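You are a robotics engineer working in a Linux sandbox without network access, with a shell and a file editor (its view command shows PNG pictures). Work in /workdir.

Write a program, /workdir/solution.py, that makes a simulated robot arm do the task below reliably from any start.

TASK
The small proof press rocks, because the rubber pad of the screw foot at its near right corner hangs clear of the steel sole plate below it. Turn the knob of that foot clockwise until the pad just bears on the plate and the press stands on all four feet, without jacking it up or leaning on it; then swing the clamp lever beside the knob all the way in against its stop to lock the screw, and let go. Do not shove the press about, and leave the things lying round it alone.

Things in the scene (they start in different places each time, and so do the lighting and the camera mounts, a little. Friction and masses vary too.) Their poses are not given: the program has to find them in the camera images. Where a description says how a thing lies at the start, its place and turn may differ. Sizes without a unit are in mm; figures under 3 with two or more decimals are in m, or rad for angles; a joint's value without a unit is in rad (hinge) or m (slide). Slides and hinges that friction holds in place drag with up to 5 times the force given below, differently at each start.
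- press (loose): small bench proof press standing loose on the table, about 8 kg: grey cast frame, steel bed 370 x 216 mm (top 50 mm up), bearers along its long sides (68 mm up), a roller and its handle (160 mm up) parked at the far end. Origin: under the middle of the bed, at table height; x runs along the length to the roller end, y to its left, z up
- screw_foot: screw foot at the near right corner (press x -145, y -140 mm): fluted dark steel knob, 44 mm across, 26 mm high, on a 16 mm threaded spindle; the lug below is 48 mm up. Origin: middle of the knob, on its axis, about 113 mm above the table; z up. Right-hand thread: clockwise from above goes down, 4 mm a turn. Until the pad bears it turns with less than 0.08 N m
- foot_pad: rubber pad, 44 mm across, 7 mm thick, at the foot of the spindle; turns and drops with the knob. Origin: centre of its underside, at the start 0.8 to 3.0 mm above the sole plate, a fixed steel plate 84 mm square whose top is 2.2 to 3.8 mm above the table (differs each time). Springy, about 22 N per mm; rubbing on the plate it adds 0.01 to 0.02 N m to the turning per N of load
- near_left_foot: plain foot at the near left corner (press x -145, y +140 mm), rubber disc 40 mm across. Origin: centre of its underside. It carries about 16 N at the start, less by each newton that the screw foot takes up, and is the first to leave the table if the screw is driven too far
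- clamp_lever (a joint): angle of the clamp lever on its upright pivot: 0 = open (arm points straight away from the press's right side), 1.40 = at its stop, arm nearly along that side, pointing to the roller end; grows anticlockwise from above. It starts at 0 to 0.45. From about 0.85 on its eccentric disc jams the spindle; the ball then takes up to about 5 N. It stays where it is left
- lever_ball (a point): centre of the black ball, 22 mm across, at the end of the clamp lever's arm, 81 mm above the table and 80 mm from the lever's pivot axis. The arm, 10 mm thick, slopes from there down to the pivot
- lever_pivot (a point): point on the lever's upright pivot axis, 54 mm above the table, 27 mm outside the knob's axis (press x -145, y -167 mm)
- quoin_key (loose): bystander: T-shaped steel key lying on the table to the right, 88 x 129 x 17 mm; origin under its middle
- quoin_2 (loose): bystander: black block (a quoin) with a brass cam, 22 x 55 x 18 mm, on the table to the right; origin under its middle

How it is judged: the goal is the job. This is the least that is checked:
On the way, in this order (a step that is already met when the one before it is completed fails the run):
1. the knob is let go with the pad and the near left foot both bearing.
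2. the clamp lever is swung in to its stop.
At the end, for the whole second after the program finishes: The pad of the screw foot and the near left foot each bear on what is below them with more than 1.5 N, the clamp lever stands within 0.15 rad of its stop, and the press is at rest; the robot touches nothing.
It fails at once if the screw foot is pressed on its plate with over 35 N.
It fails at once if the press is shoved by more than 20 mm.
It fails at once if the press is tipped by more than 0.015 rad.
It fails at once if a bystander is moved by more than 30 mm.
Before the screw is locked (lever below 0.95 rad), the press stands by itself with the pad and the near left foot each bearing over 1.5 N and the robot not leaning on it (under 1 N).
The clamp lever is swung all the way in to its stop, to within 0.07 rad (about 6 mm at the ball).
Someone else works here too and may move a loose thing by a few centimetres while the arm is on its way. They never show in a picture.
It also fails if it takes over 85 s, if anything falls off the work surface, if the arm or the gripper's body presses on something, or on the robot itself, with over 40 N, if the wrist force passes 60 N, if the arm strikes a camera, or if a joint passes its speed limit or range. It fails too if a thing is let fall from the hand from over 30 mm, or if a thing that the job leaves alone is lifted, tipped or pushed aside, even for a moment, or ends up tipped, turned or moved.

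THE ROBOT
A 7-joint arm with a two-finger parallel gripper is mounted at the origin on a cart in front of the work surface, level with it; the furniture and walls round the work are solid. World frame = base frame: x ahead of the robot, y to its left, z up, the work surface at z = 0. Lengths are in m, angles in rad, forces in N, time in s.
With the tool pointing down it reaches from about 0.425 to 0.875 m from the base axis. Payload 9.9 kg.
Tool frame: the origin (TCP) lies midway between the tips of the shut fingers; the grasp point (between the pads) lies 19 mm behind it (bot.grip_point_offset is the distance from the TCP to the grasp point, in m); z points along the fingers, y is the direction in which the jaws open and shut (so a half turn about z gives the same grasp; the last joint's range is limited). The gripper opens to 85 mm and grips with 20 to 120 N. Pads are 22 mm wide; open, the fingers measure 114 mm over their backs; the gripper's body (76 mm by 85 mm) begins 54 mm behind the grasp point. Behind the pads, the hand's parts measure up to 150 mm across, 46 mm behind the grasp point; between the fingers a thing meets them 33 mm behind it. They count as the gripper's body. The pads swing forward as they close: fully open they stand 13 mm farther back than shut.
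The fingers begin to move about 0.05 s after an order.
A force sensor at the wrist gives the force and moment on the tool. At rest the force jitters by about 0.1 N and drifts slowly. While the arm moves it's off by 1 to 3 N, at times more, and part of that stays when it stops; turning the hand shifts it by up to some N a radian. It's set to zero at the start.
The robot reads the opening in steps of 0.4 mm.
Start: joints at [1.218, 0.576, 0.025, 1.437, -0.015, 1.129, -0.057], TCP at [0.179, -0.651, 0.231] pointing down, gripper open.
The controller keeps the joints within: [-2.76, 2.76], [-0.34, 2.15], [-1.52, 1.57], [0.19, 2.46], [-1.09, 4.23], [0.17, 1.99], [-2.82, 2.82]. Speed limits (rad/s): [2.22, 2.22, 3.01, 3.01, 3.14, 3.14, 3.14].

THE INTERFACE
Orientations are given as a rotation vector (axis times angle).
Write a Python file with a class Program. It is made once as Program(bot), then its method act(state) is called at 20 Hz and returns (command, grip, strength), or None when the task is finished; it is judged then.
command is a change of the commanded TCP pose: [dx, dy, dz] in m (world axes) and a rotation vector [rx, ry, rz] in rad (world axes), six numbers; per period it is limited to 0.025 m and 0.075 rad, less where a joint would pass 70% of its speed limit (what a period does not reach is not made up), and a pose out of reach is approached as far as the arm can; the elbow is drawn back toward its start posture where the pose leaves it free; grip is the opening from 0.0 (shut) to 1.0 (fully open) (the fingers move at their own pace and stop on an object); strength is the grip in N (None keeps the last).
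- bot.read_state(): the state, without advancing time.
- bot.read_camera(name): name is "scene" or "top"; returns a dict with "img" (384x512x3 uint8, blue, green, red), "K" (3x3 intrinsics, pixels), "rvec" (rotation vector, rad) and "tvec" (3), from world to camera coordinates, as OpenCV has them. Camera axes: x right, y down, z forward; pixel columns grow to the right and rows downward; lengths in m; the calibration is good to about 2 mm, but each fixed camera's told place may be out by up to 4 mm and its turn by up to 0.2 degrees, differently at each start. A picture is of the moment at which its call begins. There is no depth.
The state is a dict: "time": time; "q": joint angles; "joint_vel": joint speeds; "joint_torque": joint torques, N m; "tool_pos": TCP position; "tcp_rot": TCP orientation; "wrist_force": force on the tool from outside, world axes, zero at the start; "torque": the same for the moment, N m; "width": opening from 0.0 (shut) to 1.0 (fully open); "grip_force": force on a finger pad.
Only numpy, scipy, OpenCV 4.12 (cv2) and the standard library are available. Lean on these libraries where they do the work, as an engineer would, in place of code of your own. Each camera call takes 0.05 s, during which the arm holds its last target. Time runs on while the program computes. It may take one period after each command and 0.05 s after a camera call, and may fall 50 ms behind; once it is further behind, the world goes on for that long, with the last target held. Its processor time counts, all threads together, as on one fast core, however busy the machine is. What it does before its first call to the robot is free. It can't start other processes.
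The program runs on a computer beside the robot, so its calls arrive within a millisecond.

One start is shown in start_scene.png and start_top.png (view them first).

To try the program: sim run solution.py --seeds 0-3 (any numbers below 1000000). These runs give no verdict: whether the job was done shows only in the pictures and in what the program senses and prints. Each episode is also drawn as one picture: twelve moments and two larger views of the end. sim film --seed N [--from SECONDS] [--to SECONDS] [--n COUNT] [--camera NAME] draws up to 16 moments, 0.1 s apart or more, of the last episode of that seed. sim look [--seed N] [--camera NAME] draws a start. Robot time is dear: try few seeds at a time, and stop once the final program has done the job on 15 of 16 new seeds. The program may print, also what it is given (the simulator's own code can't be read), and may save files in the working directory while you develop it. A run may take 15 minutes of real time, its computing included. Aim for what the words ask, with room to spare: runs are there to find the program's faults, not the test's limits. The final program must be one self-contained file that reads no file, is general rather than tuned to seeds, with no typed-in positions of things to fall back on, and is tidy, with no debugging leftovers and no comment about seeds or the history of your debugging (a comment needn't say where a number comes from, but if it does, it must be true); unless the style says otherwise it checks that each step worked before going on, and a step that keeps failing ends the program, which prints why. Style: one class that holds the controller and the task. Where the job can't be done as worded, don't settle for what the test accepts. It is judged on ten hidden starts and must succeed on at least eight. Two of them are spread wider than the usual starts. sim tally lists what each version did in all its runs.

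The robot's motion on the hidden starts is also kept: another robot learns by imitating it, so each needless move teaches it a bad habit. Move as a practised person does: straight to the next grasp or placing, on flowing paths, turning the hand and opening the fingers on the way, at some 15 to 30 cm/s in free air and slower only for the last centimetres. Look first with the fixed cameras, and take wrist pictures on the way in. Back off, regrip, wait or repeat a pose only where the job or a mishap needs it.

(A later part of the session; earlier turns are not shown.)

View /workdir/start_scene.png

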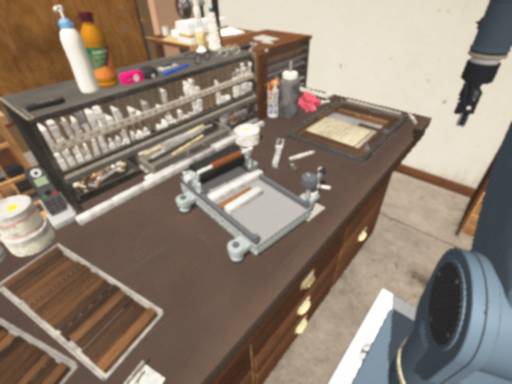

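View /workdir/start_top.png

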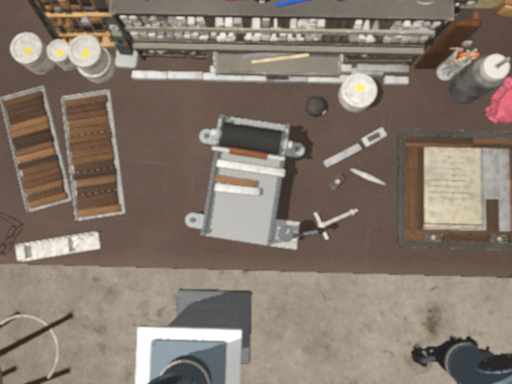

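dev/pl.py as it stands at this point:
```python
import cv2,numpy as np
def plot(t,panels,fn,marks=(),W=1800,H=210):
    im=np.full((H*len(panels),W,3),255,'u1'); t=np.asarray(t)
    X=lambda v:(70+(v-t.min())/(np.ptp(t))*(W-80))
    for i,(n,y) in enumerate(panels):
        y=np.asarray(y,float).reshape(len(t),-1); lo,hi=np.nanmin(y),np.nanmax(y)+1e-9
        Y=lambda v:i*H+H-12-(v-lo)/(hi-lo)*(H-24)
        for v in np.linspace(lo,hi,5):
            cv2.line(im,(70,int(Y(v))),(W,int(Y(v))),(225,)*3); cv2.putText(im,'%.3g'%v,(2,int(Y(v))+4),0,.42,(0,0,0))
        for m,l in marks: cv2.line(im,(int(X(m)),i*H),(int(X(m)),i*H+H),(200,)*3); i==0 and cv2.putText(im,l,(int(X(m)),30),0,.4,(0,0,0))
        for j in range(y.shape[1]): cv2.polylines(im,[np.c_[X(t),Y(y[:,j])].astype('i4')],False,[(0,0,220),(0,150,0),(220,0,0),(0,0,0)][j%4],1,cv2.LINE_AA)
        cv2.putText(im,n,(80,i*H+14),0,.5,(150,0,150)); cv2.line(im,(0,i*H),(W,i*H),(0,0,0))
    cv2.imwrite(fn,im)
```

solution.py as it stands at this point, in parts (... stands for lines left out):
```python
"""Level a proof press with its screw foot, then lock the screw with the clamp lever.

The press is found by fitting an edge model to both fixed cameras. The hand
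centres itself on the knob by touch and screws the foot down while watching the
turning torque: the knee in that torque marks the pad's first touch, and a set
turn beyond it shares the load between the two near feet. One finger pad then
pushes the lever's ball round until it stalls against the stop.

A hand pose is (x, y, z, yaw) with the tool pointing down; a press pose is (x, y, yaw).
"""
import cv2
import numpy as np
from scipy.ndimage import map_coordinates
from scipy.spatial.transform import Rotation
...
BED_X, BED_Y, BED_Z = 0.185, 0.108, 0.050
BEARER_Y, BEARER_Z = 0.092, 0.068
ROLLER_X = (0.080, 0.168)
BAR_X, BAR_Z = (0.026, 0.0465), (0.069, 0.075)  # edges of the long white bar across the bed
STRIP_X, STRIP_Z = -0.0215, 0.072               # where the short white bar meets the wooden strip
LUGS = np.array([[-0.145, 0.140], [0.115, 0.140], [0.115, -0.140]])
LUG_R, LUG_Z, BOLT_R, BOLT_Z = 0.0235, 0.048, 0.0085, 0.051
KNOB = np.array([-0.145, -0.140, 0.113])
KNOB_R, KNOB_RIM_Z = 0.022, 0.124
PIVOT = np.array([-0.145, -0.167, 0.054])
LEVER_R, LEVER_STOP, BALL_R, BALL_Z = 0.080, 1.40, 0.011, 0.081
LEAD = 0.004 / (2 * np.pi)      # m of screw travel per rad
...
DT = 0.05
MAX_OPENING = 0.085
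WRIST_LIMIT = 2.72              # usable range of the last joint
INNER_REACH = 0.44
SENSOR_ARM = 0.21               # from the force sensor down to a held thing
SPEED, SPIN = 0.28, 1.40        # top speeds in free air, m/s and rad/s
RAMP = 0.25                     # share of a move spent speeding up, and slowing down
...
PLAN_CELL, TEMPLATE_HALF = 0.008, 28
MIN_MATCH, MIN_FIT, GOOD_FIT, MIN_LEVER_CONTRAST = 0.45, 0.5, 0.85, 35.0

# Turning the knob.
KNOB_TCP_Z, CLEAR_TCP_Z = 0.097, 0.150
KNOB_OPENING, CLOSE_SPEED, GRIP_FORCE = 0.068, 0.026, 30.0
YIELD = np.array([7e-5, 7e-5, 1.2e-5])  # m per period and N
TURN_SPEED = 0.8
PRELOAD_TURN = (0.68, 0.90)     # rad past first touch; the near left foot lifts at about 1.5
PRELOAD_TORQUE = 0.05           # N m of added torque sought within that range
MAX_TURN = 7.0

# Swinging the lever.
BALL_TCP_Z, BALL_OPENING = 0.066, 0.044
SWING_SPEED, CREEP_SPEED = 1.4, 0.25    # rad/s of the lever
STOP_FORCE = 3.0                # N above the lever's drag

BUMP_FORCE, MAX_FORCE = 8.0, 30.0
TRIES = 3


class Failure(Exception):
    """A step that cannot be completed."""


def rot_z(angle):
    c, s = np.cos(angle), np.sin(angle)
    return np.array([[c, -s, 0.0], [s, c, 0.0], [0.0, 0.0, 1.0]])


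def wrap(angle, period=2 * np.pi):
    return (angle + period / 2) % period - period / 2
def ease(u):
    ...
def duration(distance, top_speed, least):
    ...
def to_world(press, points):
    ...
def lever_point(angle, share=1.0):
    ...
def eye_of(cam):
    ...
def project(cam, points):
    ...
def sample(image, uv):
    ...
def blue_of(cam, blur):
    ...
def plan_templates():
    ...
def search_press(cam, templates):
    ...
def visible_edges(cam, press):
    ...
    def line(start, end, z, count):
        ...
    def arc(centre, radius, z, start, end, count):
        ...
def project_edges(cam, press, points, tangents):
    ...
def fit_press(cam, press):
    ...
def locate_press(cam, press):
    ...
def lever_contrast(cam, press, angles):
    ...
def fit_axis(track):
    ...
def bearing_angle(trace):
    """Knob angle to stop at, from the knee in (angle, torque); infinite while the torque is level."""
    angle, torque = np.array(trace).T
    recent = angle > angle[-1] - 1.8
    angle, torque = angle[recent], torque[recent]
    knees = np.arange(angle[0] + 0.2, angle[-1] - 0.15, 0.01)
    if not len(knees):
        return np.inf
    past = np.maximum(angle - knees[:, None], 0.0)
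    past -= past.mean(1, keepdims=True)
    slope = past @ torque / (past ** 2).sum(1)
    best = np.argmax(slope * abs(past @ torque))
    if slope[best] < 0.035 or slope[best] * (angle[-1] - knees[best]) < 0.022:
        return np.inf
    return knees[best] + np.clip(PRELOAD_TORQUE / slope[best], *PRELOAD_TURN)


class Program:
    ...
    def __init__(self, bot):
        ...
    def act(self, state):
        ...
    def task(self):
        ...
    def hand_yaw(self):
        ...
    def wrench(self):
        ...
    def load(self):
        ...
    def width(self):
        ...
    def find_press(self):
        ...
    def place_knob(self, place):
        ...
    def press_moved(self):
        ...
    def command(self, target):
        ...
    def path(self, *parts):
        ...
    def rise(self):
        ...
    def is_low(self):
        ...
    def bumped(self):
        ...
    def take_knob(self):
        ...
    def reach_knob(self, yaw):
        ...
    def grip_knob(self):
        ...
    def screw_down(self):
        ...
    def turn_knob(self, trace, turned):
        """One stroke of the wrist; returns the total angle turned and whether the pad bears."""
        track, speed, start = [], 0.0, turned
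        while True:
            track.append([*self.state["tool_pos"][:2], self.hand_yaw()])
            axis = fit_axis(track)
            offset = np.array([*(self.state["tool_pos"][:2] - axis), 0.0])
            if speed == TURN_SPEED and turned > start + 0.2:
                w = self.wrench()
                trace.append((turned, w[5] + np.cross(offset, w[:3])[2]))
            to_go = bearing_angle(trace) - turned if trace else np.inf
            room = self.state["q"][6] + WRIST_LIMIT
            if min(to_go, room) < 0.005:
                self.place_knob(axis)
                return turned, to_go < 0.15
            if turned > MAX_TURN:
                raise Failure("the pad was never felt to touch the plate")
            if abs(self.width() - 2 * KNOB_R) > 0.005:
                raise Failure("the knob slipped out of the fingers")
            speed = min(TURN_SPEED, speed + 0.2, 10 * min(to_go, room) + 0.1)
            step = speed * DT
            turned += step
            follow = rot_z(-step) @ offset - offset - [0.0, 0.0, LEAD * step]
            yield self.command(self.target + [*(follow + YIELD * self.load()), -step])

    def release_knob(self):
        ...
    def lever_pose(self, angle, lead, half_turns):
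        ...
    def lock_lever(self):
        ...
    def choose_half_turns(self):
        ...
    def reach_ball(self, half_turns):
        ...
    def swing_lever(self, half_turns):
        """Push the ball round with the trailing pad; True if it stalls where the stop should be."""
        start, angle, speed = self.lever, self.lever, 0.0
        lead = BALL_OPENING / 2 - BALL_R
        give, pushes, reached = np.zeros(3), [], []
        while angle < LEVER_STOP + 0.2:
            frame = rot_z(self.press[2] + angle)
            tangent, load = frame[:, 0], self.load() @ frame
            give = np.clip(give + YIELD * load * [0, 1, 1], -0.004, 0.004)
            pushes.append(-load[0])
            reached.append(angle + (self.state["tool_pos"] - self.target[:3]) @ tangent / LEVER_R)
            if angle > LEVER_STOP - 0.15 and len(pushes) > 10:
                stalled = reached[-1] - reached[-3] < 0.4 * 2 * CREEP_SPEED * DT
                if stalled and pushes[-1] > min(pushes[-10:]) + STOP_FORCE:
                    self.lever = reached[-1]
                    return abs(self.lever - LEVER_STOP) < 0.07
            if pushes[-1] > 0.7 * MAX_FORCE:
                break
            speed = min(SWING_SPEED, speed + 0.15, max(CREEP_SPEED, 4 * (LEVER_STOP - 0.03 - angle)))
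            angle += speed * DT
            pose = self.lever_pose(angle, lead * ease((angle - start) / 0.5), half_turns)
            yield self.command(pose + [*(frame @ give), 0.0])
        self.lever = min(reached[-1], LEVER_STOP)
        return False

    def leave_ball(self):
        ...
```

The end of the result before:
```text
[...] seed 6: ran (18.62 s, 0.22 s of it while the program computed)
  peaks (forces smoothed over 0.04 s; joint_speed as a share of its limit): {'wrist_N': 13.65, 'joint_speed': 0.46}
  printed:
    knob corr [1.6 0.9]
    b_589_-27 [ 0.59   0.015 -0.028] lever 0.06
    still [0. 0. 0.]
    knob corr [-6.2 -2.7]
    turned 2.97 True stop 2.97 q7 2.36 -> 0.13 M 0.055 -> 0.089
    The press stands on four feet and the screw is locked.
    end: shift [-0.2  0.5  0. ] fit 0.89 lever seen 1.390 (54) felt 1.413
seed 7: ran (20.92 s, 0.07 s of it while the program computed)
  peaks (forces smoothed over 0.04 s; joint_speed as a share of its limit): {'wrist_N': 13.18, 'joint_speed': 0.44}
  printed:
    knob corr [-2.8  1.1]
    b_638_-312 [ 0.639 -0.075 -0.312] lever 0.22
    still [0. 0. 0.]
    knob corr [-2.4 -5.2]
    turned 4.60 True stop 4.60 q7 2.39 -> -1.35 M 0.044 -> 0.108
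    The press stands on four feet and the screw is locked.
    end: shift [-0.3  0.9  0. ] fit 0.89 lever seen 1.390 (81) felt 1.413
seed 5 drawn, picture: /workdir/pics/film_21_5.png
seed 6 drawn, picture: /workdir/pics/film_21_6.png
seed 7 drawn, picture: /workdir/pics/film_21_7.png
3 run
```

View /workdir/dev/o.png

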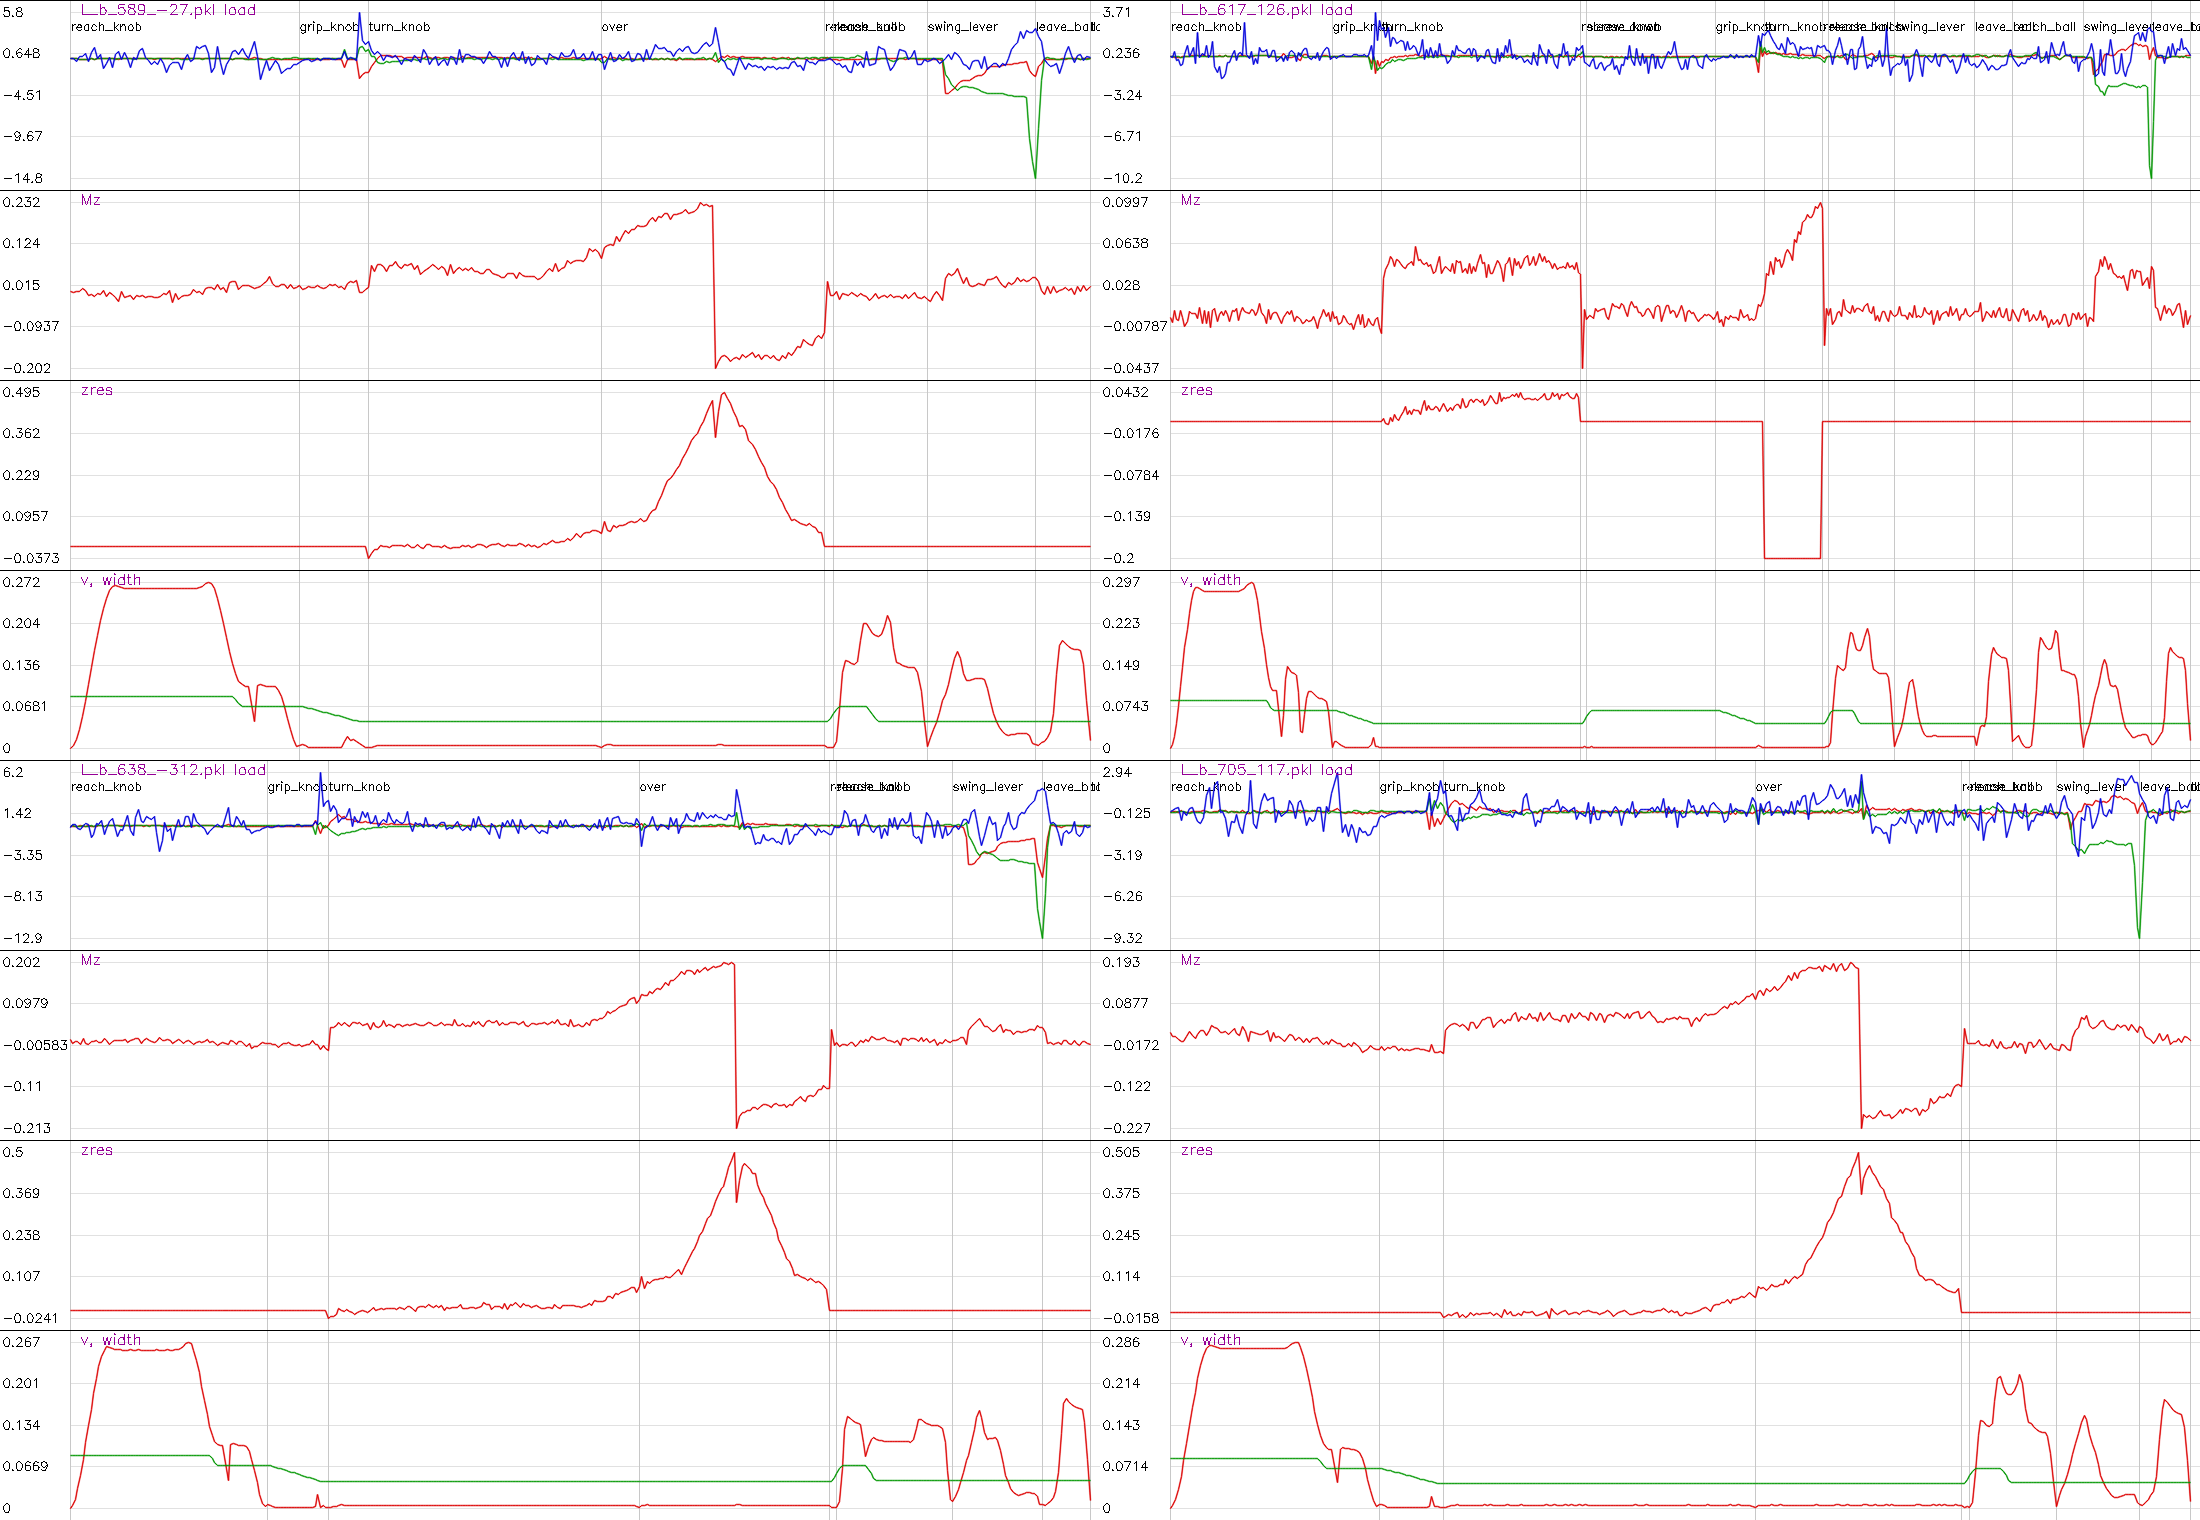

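```bash
cd /workdir/dev; cat > p5.py <<'E'
import pickle,sys,glob;from pl import *
sys.path.insert(0,'..')
from solution import *
ims=[]
for f in sorted(sum([glob.glob('L_%s*.pkl'%a) for a in sys.argv[1:]],[])):
    if '617_126' in f: continue
    D=pickle.load(open(f,'rb'));L=D['log'][1:]; g=lambda k:np.array([l[k] for l in L])
    ph=g('ph');R=Rotation.from_rotvec(g('tcp_rot')).as_matrix();yaw=np.unwrap(np.arctan2(R[:,1,0],R[:,0,0]))
    i=np.where(np.isin(ph,['turn_knob','over']))[0];i=i[:np.argmin(yaw[i])];a=yaw[i[0]]-yaw[i];stop=a[ph[i]=='turn_knob'][-1];i=i[6:];a=a[6:]
    z=(g('tool_pos')[i,2]+a*LEAD)*1e3;z-=z[:10].mean();M=g('torque')[i,2];M=M-M[:10].mean()
    j=np.where(ph=='reach_knob')[0];q=g('q')[:,6];pre=np.interp(q[i],q[j][np.argsort(q[j])],g('torque')[j,2][np.argsort(q[j])]);pre-=pre[:10].mean()
    plot(a,[(f+' Mz(r) z(g) free-air(b)',np.c_[M,z,pre].clip(-.04,.17))],'a.png',[(stop,'stop')]+[(k,str(k)) for k in range(1,6)],W=750,H=300);ims.append(cv2.imread('a.png'))
while len(ims)%3: ims.append(ims[0]*0)
cv2.imwrite('o.png',np.vstack([np.hstack(ims[i:i+3]) for i in range(0,len(ims),3)]))
E
python3 p5.py a b
```

View /workdir/dev/o.png

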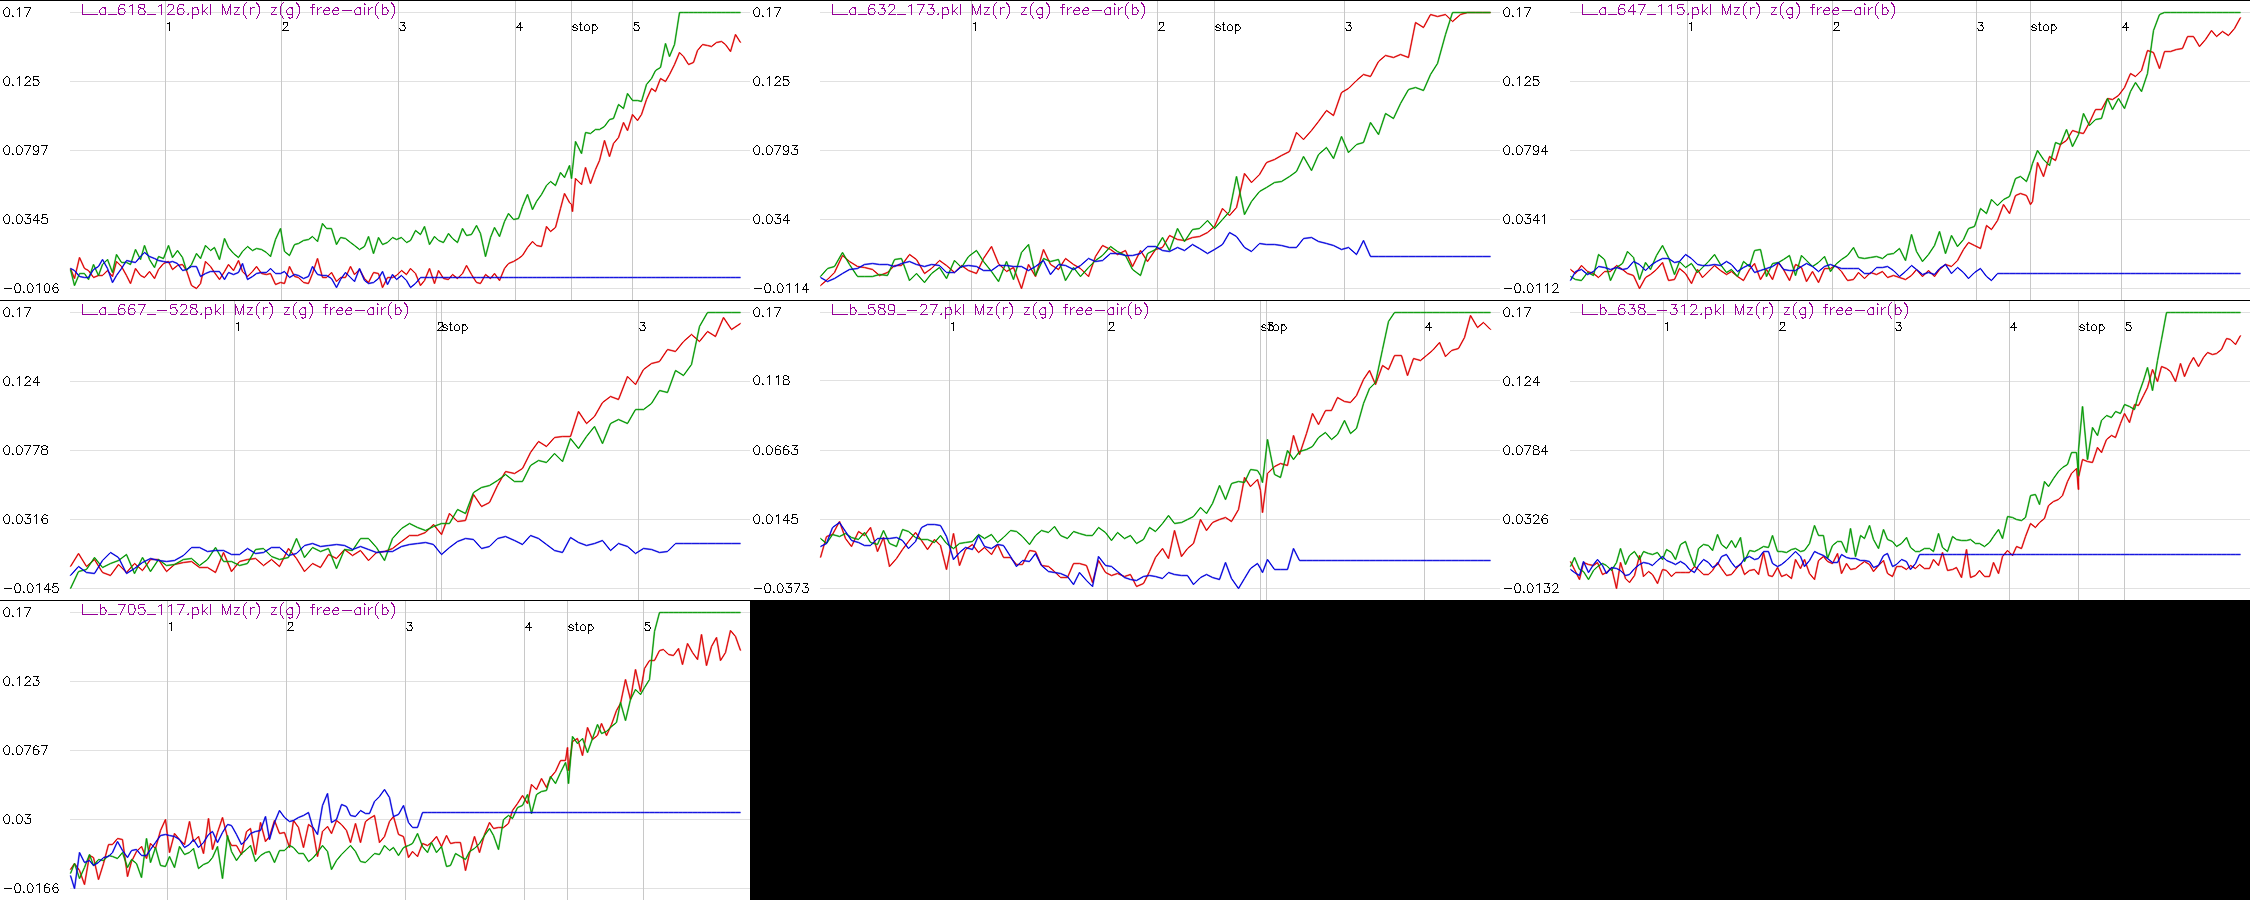

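```bash
cd /workdir; python3 - <<'E'
s=open('solution.py').read()
def rep(a,b):
    global s
    assert s.count(a)==1,a
    s=s.replace(a,b)
rep('''centres itself on the knob by touch and screws the foot down while watching the
turning torque: the knee in that torque marks the pad's first touch, and a set
turn beyond it shares the load between the two near feet. One finger pad then
pushes the lever's ball round until it stalls against the stop.
''','''centres itself on the knob by touch and screws the foot down. When the pad
touches, the turning torque starts to grow and the corner starts to rise a
little; the sum of the two is the "bearing signal". A short turn beyond the knee
in that signal shares the load between the two near feet. One finger pad then
pushes the lever's ball round until it stalls against the stop.
''')
rep("from the knee in (angle, torque); infinite while the torque is level.","from the knee in (angle, bearing signal); infinite while it is level.")
rep("angle, torque = np.array(trace).T","angle, signal = np.array(trace).T")
rep("angle, torque = angle[recent], torque[recent]","angle, signal = angle[recent], signal[recent]")
rep("slope = past @ torque /","slope = past @ signal /");rep("abs(past @ torque)","abs(past @ signal)")
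rep("slope[best] < 0.035 or slope[best] * (angle[-1] - knees[best]) < 0.022","slope[best] < KNEE_SLOPE or slope[best] * (angle[-1] - knees[best]) < KNEE_SIGNAL")
rep("PRELOAD_TORQUE / slope","PRELOAD_SIGNAL / slope")
rep('''PRELOAD_TURN = (0.68, 0.90)     # rad past first touch; the near left foot lifts at about 1.5
PRELOAD_TORQUE = 0.05           # N m of added torque sought within that range''','''RISE_WEIGHT = 1000.0            # in the bearing signal, 1 mm of rise counts as 1 N m
KNEE_SLOPE, KNEE_SIGNAL = 0.075, 0.05   # least slope (per rad) and growth that are not drift
PRELOAD_TURN = (0.62, 0.95)     # rad past first touch; the near left foot lifts at about 1.5
PRELOAD_SIGNAL = 0.11           # growth sought within that range''')
rep("track, speed, start = [], 0.0, turned","track, speed, start, level = [], 0.0, turned, None")
rep('''                trace.append((turned, w[5] + np.cross(offset, w[:3])[2]))
''','''                torque = w[5] + np.cross(offset, w[:3])[2]
                signal = torque + RISE_WEIGHT * (self.state["tool_pos"][2] + LEAD * turned)
                if level is None:   # a new grip carries on from where the last one ended
                    level = signal - (np.mean(trace[-3:], 0)[1] if trace else 0.0)
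                trace.append((turned, signal - level))
''')
open('solution.py','w').write(s)
E
cd dev; cat > t4.py <<'E'
import pickle,sys,glob
sys.path.insert(0,'..')
from solution import *
for f in sorted(glob.glob('L_[ab]*.pkl')):
    if '617_126' in f: continue
    D=pickle.load(open(f,'rb'));L=D['log'][1:]; g=lambda k:np.array([l[k] for l in L])
    ph=g('ph');R=Rotation.from_rotvec(g('tcp_rot')).as_matrix();yaw=np.unwrap(np.arctan2(R[:,1,0],R[:,0,0]))
    i=np.where(np.isin(ph,['turn_knob','over']))[0];i=i[:np.argmin(yaw[i])];a=yaw[i[0]]-yaw[i];i=i[7:];a=a[7:]
    z=(g('tool_pos')[i,2]+a*LEAD)*1e3;M=g('torque')[i,2]
    from scipy.optimize import least_squares
    m=a>a[-1]-3.2
    r=least_squares(lambda p:np.r_[p[0]+p[1]*np.maximum(a-p[2],0)+p[3]*np.maximum(a-p[4],0)-z,p[5]+p[6]*np.clip(a-p[2],0,p[4]-p[2])-M][np.r_[m,m]],[z[0],.06,a[-1]-2,.4,a[-1]-.5,M[0],.09]).x
    o=[]
    for drift in(0,.03,-.03):
        tr=np.c_[a,z+M+drift*a];k=next(k for k in range(2,len(a)) if bearing_angle(tr[:k])<=a[k]+.02);o.append(round((a[k]-r[2])/(r[4]-r[2]),2))
    print(f,'touch %.2f lift %.2f window %.2f'%(r[2],r[4],r[4]-r[2]),'stop as share of window (drift 0,+,-)',np.array(o))
E
python3 t4.py; cd ..; cat solution.py | sed -n '255,520p'
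```

```text
L_a_618_126.pkl touch 3.92 lift 5.42 window 1.50 stop as share of window (drift 0,+,-) [0.43 0.25 0.56]
L_a_632_173.pkl touch 1.97 lift 3.49 window 1.51 stop as share of window (drift 0,+,-) [0.43 0.24 0.54]
L_a_647_115.pkl touch 2.78 lift 4.20 window 1.43 stop as share of window (drift 0,+,-) [0.4  0.26 0.56]
L_a_667_-528.pkl touch 1.73 lift 3.25 window 1.52 stop as share of window (drift 0,+,-) [0.45 0.3  0.59]
L_b_589_-27.pkl touch 2.44 lift 3.66 window 1.22 stop as share of window (drift 0,+,-) [0.43 0.28 0.63]
L_b_638_-312.pkl touch 3.92 lift 5.32 window 1.40 stop as share of window (drift 0,+,-) [0.45 0.22 0.61]
L_b_705_117.pkl touch 3.71 lift 5.07 window 1.37 stop as share of window (drift 0,+,-) [0.47 0.32 0.63]


def bearing_angle(trace):
    """Knob angle to stop at, from the knee in (angle, bearing signal); infinite while it is level."""
    angle, signal = np.array(trace).T
    recent = angle > angle[-1] - 1.8
    angle, signal = angle[recent], signal[recent]
    knees = np.arange(angle[0] + 0.2, angle[-1] - 0.15, 0.01)
    if not len(knees):
        return np.inf
    past = np.maximum(angle - knees[:, None], 0.0)
    past -= past.mean(1, keepdims=True)
    slope = past @ signal / (past ** 2).sum(1)
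    best = np.argmax(slope * abs(past @ signal))
    if slope[best] < KNEE_SLOPE or slope[best] * (angle[-1] - knees[best]) < KNEE_SIGNAL:
        return np.inf
    return knees[best] + np.clip(PRELOAD_SIGNAL / slope[best], *PRELOAD_TURN)


class Program:
    """The task is a generator that yields one command for each control period."""

    def __init__(self, bot):
        self.bot = bot
        self.templates = plan_templates()
        self.state = None
        self.target = None          # commanded hand pose
        self.opening = MAX_OPENING
        self.zero = np.zeros(6)     # force and moment read with nothing touched
        self.press = None           # press pose in the world
        self.scene_press = None     # the same as the scene camera has it
        self.lever = None
        self.steps = self.task()

    def act(self, state):
        self.state = state
        try:
            return next(self.steps, None)
        except Failure as why:
            print(f"Stopped: {why}")
            return None

    def task(self):
        self.find_press()
        self.state = self.bot.read_state()
        self.target = np.array([*self.state["tool_pos"], self.hand_yaw()])
        yield from self.take_knob()
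        yield from self.screw_down()
        yield from self.release_knob()
        yield from self.lock_lever()
        print("The press stands on four feet and the screw is locked.")

    # Sensing

    def hand_yaw(self):
        x_axis = Rotation.from_rotvec(self.state["tcp_rot"]).apply([1.0, 0.0, 0.0])
        yaw = np.arctan2(x_axis[1], x_axis[0])
        return yaw if self.target is None else self.target[3] + wrap(yaw - self.target[3])

    def wrench(self):
        return np.r_[self.state["wrist_force"], self.state["torque"]] - self.zero

    def load(self):
        """Force at the fingers; sideways it is taken from the moments, which are steadier."""
        w = self.wrench()
        return np.array([-w[4] / SENSOR_ARM, w[3] / SENSOR_ARM, w[2]])

    def width(self):
        return self.state["width"] * MAX_OPENING

    def find_press(self):
        for _ in range(TRIES):
            top, scene = self.bot.read_camera("top"), self.bot.read_camera("scene")
            match, guess = search_press(top, self.templates)
            top_press, top_fit = fit_press(top, guess)
            self.scene_press, scene_fit = locate_press(scene, top_press)
            if match < MIN_MATCH or min(top_fit, scene_fit) < MIN_FIT:
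                continue
            angles = np.arange(-0.15, 0.86, 0.01)
            contrast = lever_contrast(top, top_press, angles) + lever_contrast(scene, self.scene_press, angles)
            if contrast.max() > MIN_LEVER_CONTRAST:
                self.lever, self.press = angles[contrast.argmax()], top_press
                self.place_knob((to_world(top_press, KNOB) + to_world(self.scene_press, KNOB)) / 2)
                return
        raise Failure("the press and its open lever were not found in the pictures")

    def place_knob(self, place):
        self.press[:2] += place[:2] - to_world(self.press, KNOB)[:2]

    def press_moved(self):
        """Look again from the side, and follow the press if it has been moved."""
        press, fit = locate_press(self.bot.read_camera("scene"), self.scene_press)
        shift = to_world(press, KNOB) - to_world(self.scene_press, KNOB)
        if fit < MIN_FIT or np.linalg.norm(shift) < 0.004:
            return False
        knob = to_world(self.press, KNOB) + shift
        self.press[2] += press[2] - self.scene_press[2]
        self.place_knob(knob)
        self.scene_press = press
        return True

    # Moving

    def command(self, target):
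        if np.linalg.norm(self.load()) > MAX_FORCE:
            raise Failure("the force on the hand is too high")
        if not self.is_low():
            self.zero += 0.15 * self.wrench()
        step = np.clip(target - self.target, [-0.014] * 3 + [-0.074], [0.014] * 3 + [0.074])
        self.target = self.target + step
        return [*step[:3], 0.0, 0.0, step[3]], self.opening / MAX_OPENING, GRIP_FORCE

    def path(self, *parts):
        """Poses, period by period, of overlapping moves given as (change, start time, duration)."""
        origin = self.target.copy()
        end = max(start + length for _, start, length in parts)
        for t in np.arange(DT, end + DT, DT):
            yield t, origin + sum(np.multiply(change, ease((t - start) / length)) for change, start, length in parts)

    def rise(self):
        height = CLEAR_TCP_Z - self.target[2]
        for _, pose in self.path(([0, 0, height, 0], 0.0, duration(height, 0.16, 0.4))):
            yield self.command(pose)

    def is_low(self):
        """Whether the fingers are low enough to touch the knob or the lever."""
        return self.target[2] < CLEAR_TCP_Z - 0.01

    def bumped(self):
        return self.is_low() and np.linalg.norm(self.load()) > BUMP_FORCE

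    # The knob

    def take_knob(self):
        """Reach the knob with the wrist wound fully anticlockwise, and grip it."""
        knob = to_world(self.press, KNOB)
        base_turn = np.arctan2(knob[1], knob[0]) - np.arctan2(self.target[1], self.target[0])
        yaw = self.target[3] + base_turn + WRIST_LIMIT - self.state["q"][6]
        for _ in range(TRIES + 1):
            if (yield from self.reach_knob(yaw)) and (yield from self.grip_knob()):
                return
            if self.is_low():
                self.opening = MAX_OPENING
                yield from self.rise()
                self.press_moved()
        raise Failure("the knob could not be gripped")

    def reach_knob(self, yaw):
        """Travel and descend round the knob; False if it has moved or the hand meets something."""
        knob = to_world(self.press, KNOB)
        dx, dy, dz, turn = [knob[0], knob[1], KNOB_TCP_Z, yaw] - self.target
        nearest = min(INNER_REACH, np.hypot(*knob[:2]), np.hypot(*self.target[:2]))
        travel, spin = duration(np.hypot(dx, dy), SPEED, 0.5), duration(turn, SPIN, 0.3)
        travel = max(travel, spin - 0.6)
        descent = duration(dz, 0.10, 0.8)
        look = abs(dz) > 0.08
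        for t, pose in self.path(([dx, dy, 0, 0], 0.0, travel), ([0, 0, 0, turn], 0.0, spin),
                                 ([0, 0, dz, 0], travel + 0.75 - descent, descent)):
            if look and t > travel:
                look = False
                if self.press_moved():
                    return False
            if self.bumped():
                return False
            if t > travel - 0.3:
                self.opening = KNOB_OPENING
            pose[:2] *= max(1.0, nearest / np.hypot(*pose[:2]))
            yield self.command(pose)
        return True

    def grip_knob(self):
        """Close gently, shifting the hand toward the finger that has not touched yet."""
        centring, touched, held = np.zeros(3), False, 0
        for _ in range(70):
            load = self.load()
            if not touched and np.hypot(*load[:2]) > 0.7:
                touched = True
                jaw = rot_z(self.target[3])[:, 1]
                centring = jaw * np.sign(load @ jaw) * max(self.width() / 2 - KNOB_R, 0.0)
            touched = touched or self.state["grip_force"] > 2.0
            if not touched:
                self.zero[:3] += 0.3 * self.wrench()[:3]
            held += self.state["grip_force"] > 0.5 * GRIP_FORCE
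            if held > 2 or self.width() < 2 * KNOB_R - 0.006:
                return abs(self.width() - 2 * KNOB_R) < 0.004
            self.opening = 0.0 if held else max(self.opening - CLOSE_SPEED * DT, 0.0)
            shift = centring * min(1.0, 0.6 * CLOSE_SPEED * DT / (np.linalg.norm(centring) + 1e-9))
            centring = centring - shift
            give = YIELD * load if touched else np.zeros(3)
            yield self.command(self.target + [*(give + shift * (not held)), 0.0])
        return False

    def screw_down(self):
        """Turn the knob until the pad carries its share, taking a new grip if the wrist runs out."""
        trace, turned = [], 0.0
        for _ in range(TRIES):
            turned, done = yield from self.turn_knob(trace, turned)
            if done:
                return
            yield from self.release_knob()
            knob = to_world(self.press, KNOB)
            change = [*(knob[:2] - self.target[:2]), 0.0, np.pi]
            for _, pose in self.path((change, 0.0, duration(np.pi, SPIN, 0.0))):
                yield self.command(pose)
            if not (yield from self.grip_knob()):
                break
        raise Failure("the knob could not be turned far enough")

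    def turn_knob(self, trace, turned):
        """One stroke of the wrist; returns the total angle turned and whether the pad bears."""
        track, speed, start, level = [], 0.0, turned, None
        while True:
            track.append([*self.state["tool_pos"][:2], self.hand_yaw()])
            axis = fit_axis(track)
            offset = np.array([*(self.state["tool_pos"][:2] - axis), 0.0])
            if speed == TURN_SPEED and turned > start + 0.2:
                w = self.wrench()
                torque = w[5] + np.cross(offset, w[:3])[2]
                signal = torque + RISE_WEIGHT * (self.state["tool_pos"][2] + LEAD * turned)
                if level is None:   # a new grip carries on from where the last one ended
                    level = signal - (np.mean(trace[-3:], 0)[1] if trace else 0.0)
                trace.append((turned, signal - level))
            to_go = bearing_angle(trace) - turned if trace else np.inf
            room = self.state["q"][6] + WRIST_LIMIT
            if min(to_go, room) < 0.005:
                self.place_knob(axis)
                return turned, to_go < 0.15
            if turned > MAX_TURN:
                raise Failure("the pad was never felt to touch the plate")
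            if abs(self.width() - 2 * KNOB_R) > 0.005:
                raise Failure("the knob slipped out of the fingers")
            speed = min(TURN_SPEED, speed + 0.2, 10 * min(to_go, room) + 0.1)
            step = speed * DT
            turned += step
            follow = rot_z(-step) @ offset - offset - [0.0, 0.0, LEAD * step]
            yield self.command(self.target + [*(follow + YIELD * self.load()), -step])

    def release_knob(self):
        self.opening = KNOB_OPENING
        for _ in range(20):
            yield self.command(self.target)
            if self.width() > 2 * KNOB_R + 0.008 and self.state["grip_force"] < 1.0:
                return
        raise Failure("the fingers did not let go of the knob")

    # The lever

    def lever_pose(self, angle, lead, half_turns):
        """Hand pose astride the ball, `lead` metres ahead of it along its path."""
        heading = self.press[2] + angle
        place = to_world(self.press, lever_point(angle)) + lead * rot_z(heading)[:, 0]
        return np.array([place[0], place[1], BALL_TCP_Z, heading + np.pi / 2 + np.pi * half_turns])

    def lock_lever(self):
        for _ in range(TRIES):
            half_turns = self.choose_half_turns()
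            locked = (yield from self.reach_ball(half_turns)) and (yield from self.swing_lever(half_turns))
            yield from self.leave_ball()
            if locked:
                return
            self.press_moved()
            angles = np.arange(-0.15, LEVER_STOP + 0.05, 0.01)
            contrast = lever_contrast(self.bot.read_camera("scene"), self.scene_press, angles)
            if contrast.max() > MIN_LEVER_CONTRAST / 2:
                self.lever = angles[contrast.argmax()]
        raise Failure("the lever could not be swung to its stop")
```

```bash
cd /workdir; python3 - <<'E'
s=open('solution.py').read()
def rep(a,b):
    global s
    assert s.count(a)==1,a
    s=s.replace(a,b)
rep('''class Failure(Exception):
    """A step that cannot be completed."""


''','')
s=s.replace('Failure','RuntimeError')
rep("lifts at about 1.5","lifts at about 1.4")
rep("if angle > LEVER_STOP - 0.15 and len(pushes) > 10:","if reached[-1] > LEVER_STOP - 0.04 and len(pushes) > 10:")
rep("return abs(self.lever - LEVER_STOP) < 0.07","return self.lever < LEVER_STOP + 0.07")
rep('''        print("The press stands on four feet and the screw is locked.")''','''        print(f"The lever met its stop at {self.lever:.2f} rad; the screw is locked.")''')
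rep('''            if done:
''','''            if done:
                growth = trace[-1][1] - np.median(trace[-45:-20] or trace, 0)[1]
                print(f"The pad bears after {turned:.2f} rad of turning (bearing signal up by {growth:.2f}).")
''')
rep('''            yield t, origin + sum(np.multiply(change, ease((t - start) / length)) for change, start, length in parts)''','''            moved = [np.multiply(change, ease((t - start) / length)) for change, start, length in parts]
            yield t, origin + sum(moved)''')
rep("        self.lever = None\n","        self.lever = None           # lever angle\n")
open('solution.py','w').write(s)
E
sim run solution.py --seeds 100-107
```

```text
seed 100: ran (14.13 s, 0.08 s of it while the program computed)
  peaks (forces smoothed over 0.04 s; joint_speed as a share of its limit): {'wrist_N': 11.11, 'joint_speed': 0.38}
  printed:
    The pad bears after 2.69 rad of turning (bearing signal up by 0.09).
    The lever met its stop at 1.41 rad; the screw is locked.
seed 101: ran (13.3 s, 0.1 s of it while the program computed)
  peaks (forces smoothed over 0.04 s; joint_speed as a share of its limit): {'wrist_N': 11.61, 'joint_speed': 0.36}
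  printed:
    The pad bears after 2.03 rad of turning (bearing signal up by 0.12).
    The lever met its stop at 1.42 rad; the screw is locked.
seed 102: ran (13.5 s)
  peaks (forces smoothed over 0.04 s; joint_speed as a share of its limit): {'wrist_N': 14.77, 'joint_speed': 0.33}
  printed:
    The pad bears after 2.20 rad of turning (bearing signal up by 0.11).
    The lever met its stop at 1.41 rad; the screw is locked.
seed 103: ran (15.54 s, 0.09 s of it while the program computed)
  peaks (forces smoothed over 0.04 s; joint_speed as a share of its limit): {'wrist_N': 11.43, 'joint_speed': 0.41}
  printed:
    The pad bears after 3.97 rad of turning (bearing signal up by 0.10).
    The lever met its stop at 1.41 rad; the screw is locked.
seed 104: ran (14.2 s)
  peaks (forces smoothed over 0.04 s; joint_speed as a share of its limit): {'wrist_N': 11.73, 'joint_speed': 0.32}
  printed:
    The pad bears after 2.81 rad of turning (bearing signal up by 0.10).
    The lever met its stop at 1.41 rad; the screw is locked.
seed 105: ran (14.11 s, 0.11 s of it while the program computed)
  peaks (forces smoothed over 0.04 s; joint_speed as a share of its limit): {'wrist_N': 10.72, 'joint_speed': 0.33}
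  printed:
    The pad bears after 2.56 rad of turning (bearing signal up by 0.08).
    The lever met its stop at 1.42 rad; the screw is locked.
seed 106: ran (16.05 s, 0.1 s of it while the program computed)
  peaks (forces smoothed over 0.04 s; joint_speed as a share of its limit): {'wrist_N': 7.62, 'joint_speed': 0.43}
  printed:
    The pad bears after 4.16 rad of turning (bearing signal up by 0.10).
    The lever met its stop at 1.41 rad; the screw is locked.
seed 107: ran (16.22 s, 0.07 s of it while the program computed)
  peaks (forces smoothed over 0.04 s; joint_speed as a share of its limit): {'wrist_N': 14.39, 'joint_speed': 0.46}
  printed:
    The pad bears after 4.38 rad of turning (bearing signal up by 0.10).
    The lever met its stop at 1.42 rad; the screw is locked.
seed 100 drawn, picture: /workdir/pics/film_29_100.png
seed 101 drawn, picture: /workdir/pics/film_29_101.png
seed 102 drawn, picture: /workdir/pics/film_29_102.png
seed 103 drawn, picture: /workdir/pics/film_29_103.png
seed 104 drawn, picture: /workdir/pics/film_29_104.png
seed 105 drawn, picture: /workdir/pics/film_29_105.png
seed 106 drawn, picture: /workdir/pics/film_29_106.png
seed 107 drawn, picture: /workdir/pics/film_29_107.png
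8 run
```

```bash
cd /workdir; sim run solution.py --seeds 108-115 | grep -v drawn; sim tally; python3 - <<'E'
import cv2,glob,numpy as np
f=[sorted(glob.glob(f'pics/film_*_{s}.png'))[-1] for s in range(100,116)]
ims=[cv2.imread(x)[675:] for x in f]
ims=[cv2.resize(np.hstack([i[90:330,140:440],i[110:350,730:1030]]),None,fx=1,fy=1) for i in ims]
cv2.imwrite('dev/e.png',cv2.convertScaleAbs(np.vstack([np.hstack(ims[i:i+4]) for i in range(0,16,4)]),alpha=1.6))
E
sim film --seed 107 --from 11 --to 16.2 --n 16
```

View /workdir/dev/e.png

```text
seed 108: ran (15.47 s, 0.12 s of it while the program computed)
  peaks (forces smoothed over 0.04 s; joint_speed as a share of its limit): {'wrist_N': 13.98, 'joint_speed': 0.43}
  printed:
    The pad bears after 3.61 rad of turning (bearing signal up by 0.10).
    The lever met its stop at 1.41 rad; the screw is locked.
seed 109: ran (16.13 s, 0.13 s of it while the program computed)
  peaks (forces smoothed over 0.04 s; joint_speed as a share of its limit): {'wrist_N': 8.38, 'joint_speed': 0.45}
  printed:
    The pad bears after 4.42 rad of turning (bearing signal up by 0.10).
    The lever met its stop at 1.41 rad; the screw is locked.
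seed 110: ran (17.1 s)
  peaks (forces smoothed over 0.04 s; joint_speed as a share of its limit): {'wrist_N': 9.66, 'joint_speed': 0.35}
  printed:
    The pad bears after 5.14 rad of turning (bearing signal up by 0.11).
    The lever met its stop at 1.41 rad; the screw is locked.
seed 111: ran (14.95 s, 0.25 s of it while the program computed)
  peaks (forces smoothed over 0.04 s; joint_speed as a share of its limit): {'wrist_N': 12.71, 'joint_speed': 0.43}
  printed:
    The pad bears after 3.04 rad of turning (bearing signal up by 0.11).
    The lever met its stop at 1.42 rad; the screw is locked.
seed 112: ran (14.35 s, 0.1 s of it while the program computed)
  peaks (forces smoothed over 0.04 s; joint_speed as a share of its limit): {'wrist_N': 10.78, 'joint_speed': 0.42}
  printed:
    The pad bears after 2.85 rad of turning (bearing signal up by 0.10).
    The lever met its stop at 1.41 rad; the screw is locked.
seed 113: ran (14.36 s, 0.11 s of it while the program computed)
  peaks (forces smoothed over 0.04 s; joint_speed as a share of its limit): {'wrist_N': 9.88, 'joint_speed': 0.41}
  printed:
    The pad bears after 2.89 rad of turning (bearing signal up by 0.11).
    The lever met its stop at 1.41 rad; the screw is locked.
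seed 114: ran (14.17 s, 0.07 s of it while the program computed)
  peaks (forces smoothed over 0.04 s; joint_speed as a share of its limit): {'wrist_N': 10.44, 'joint_speed': 0.43}
  printed:
    The pad bears after 2.81 rad of turning (bearing signal up by 0.12).
    The lever met its stop at 1.41 rad; the screw is locked.
seed 115: ran (15.22 s, 0.12 s of it while the program computed)
  peaks (forces smoothed over 0.04 s; joint_speed as a share of its limit): {'wrist_N': 13.47, 'joint_speed': 0.43}
  printed:
    The pad bears after 3.50 rad of turning (bearing signal up by 0.10).
    The lever met its stop at 1.42 rad; the screw is locked.
8 run
version 1, dev/grab.py: 12 runs, on seeds 0-11; peak wrist force 0 N, highest fall 0 mm, largest shift of a thing to be left alone 0 mm
version 2, dev/e1.py: 1 runs, on seeds 0; peak wrist force 10 N, highest fall 0 mm, largest shift of a thing to be left alone 1 mm
version 3, dev/w.py: 4 runs, on seeds 1-4; peak wrist force 13 N, highest fall 0 mm, largest shift of a thing to be left alone 0 mm
version 4, dev/w.py: 1 runs, on seeds 2; peak wrist force 9 N, highest fall 0 mm, largest shift of a thing to be left alone 0 mm
version 5, dev/w.py: 3 runs, on seeds 5-7; peak wrist force 14 N, highest fall 0 mm, largest shift of a thing to be left alone 0 mm
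version 6, solution.py as it stands: 16 runs, on seeds 100-115; peak wrist force 15 N, highest fall 0 mm, largest shift of a thing to be left alone 0 mm
picture: /workdir/pics/part_1_107.png
```

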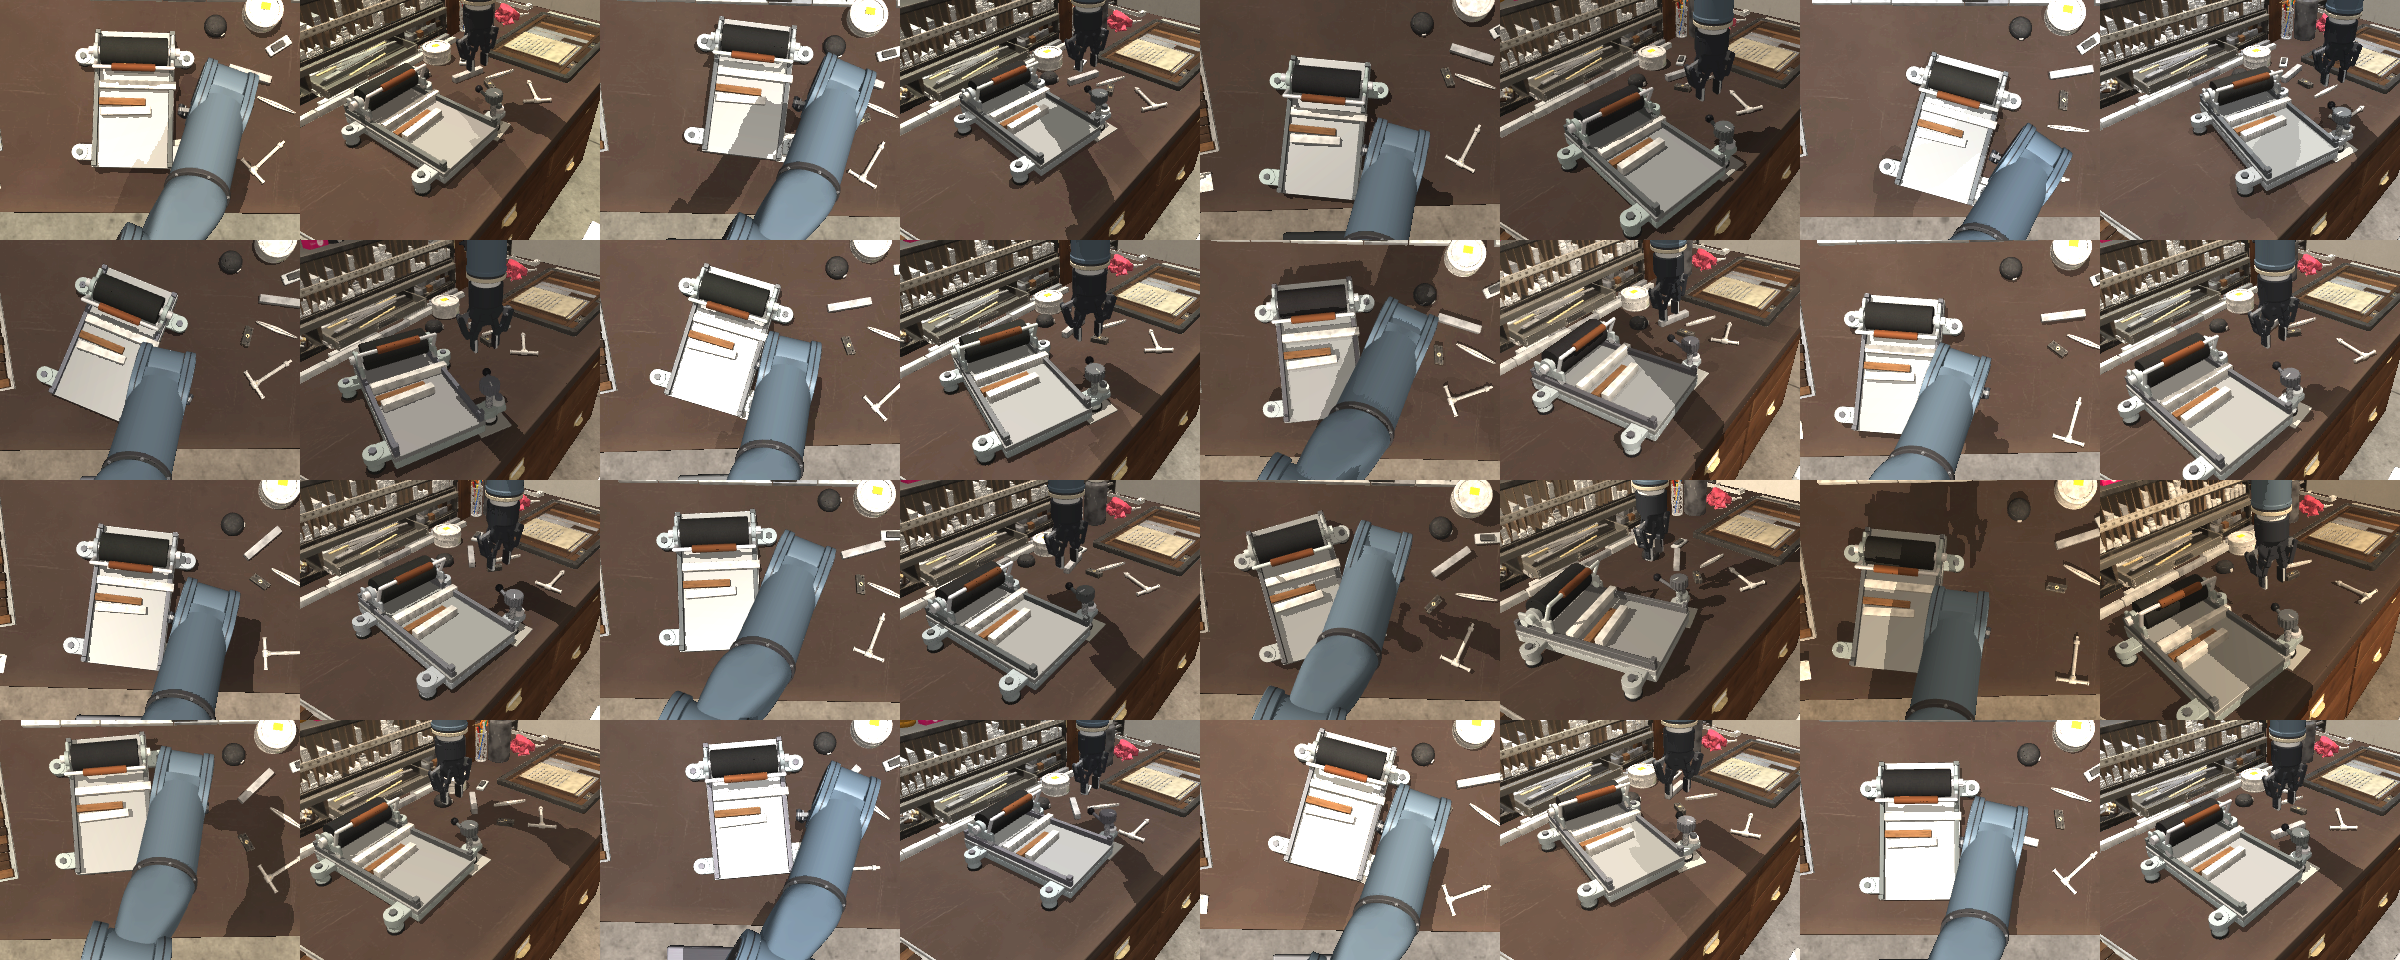

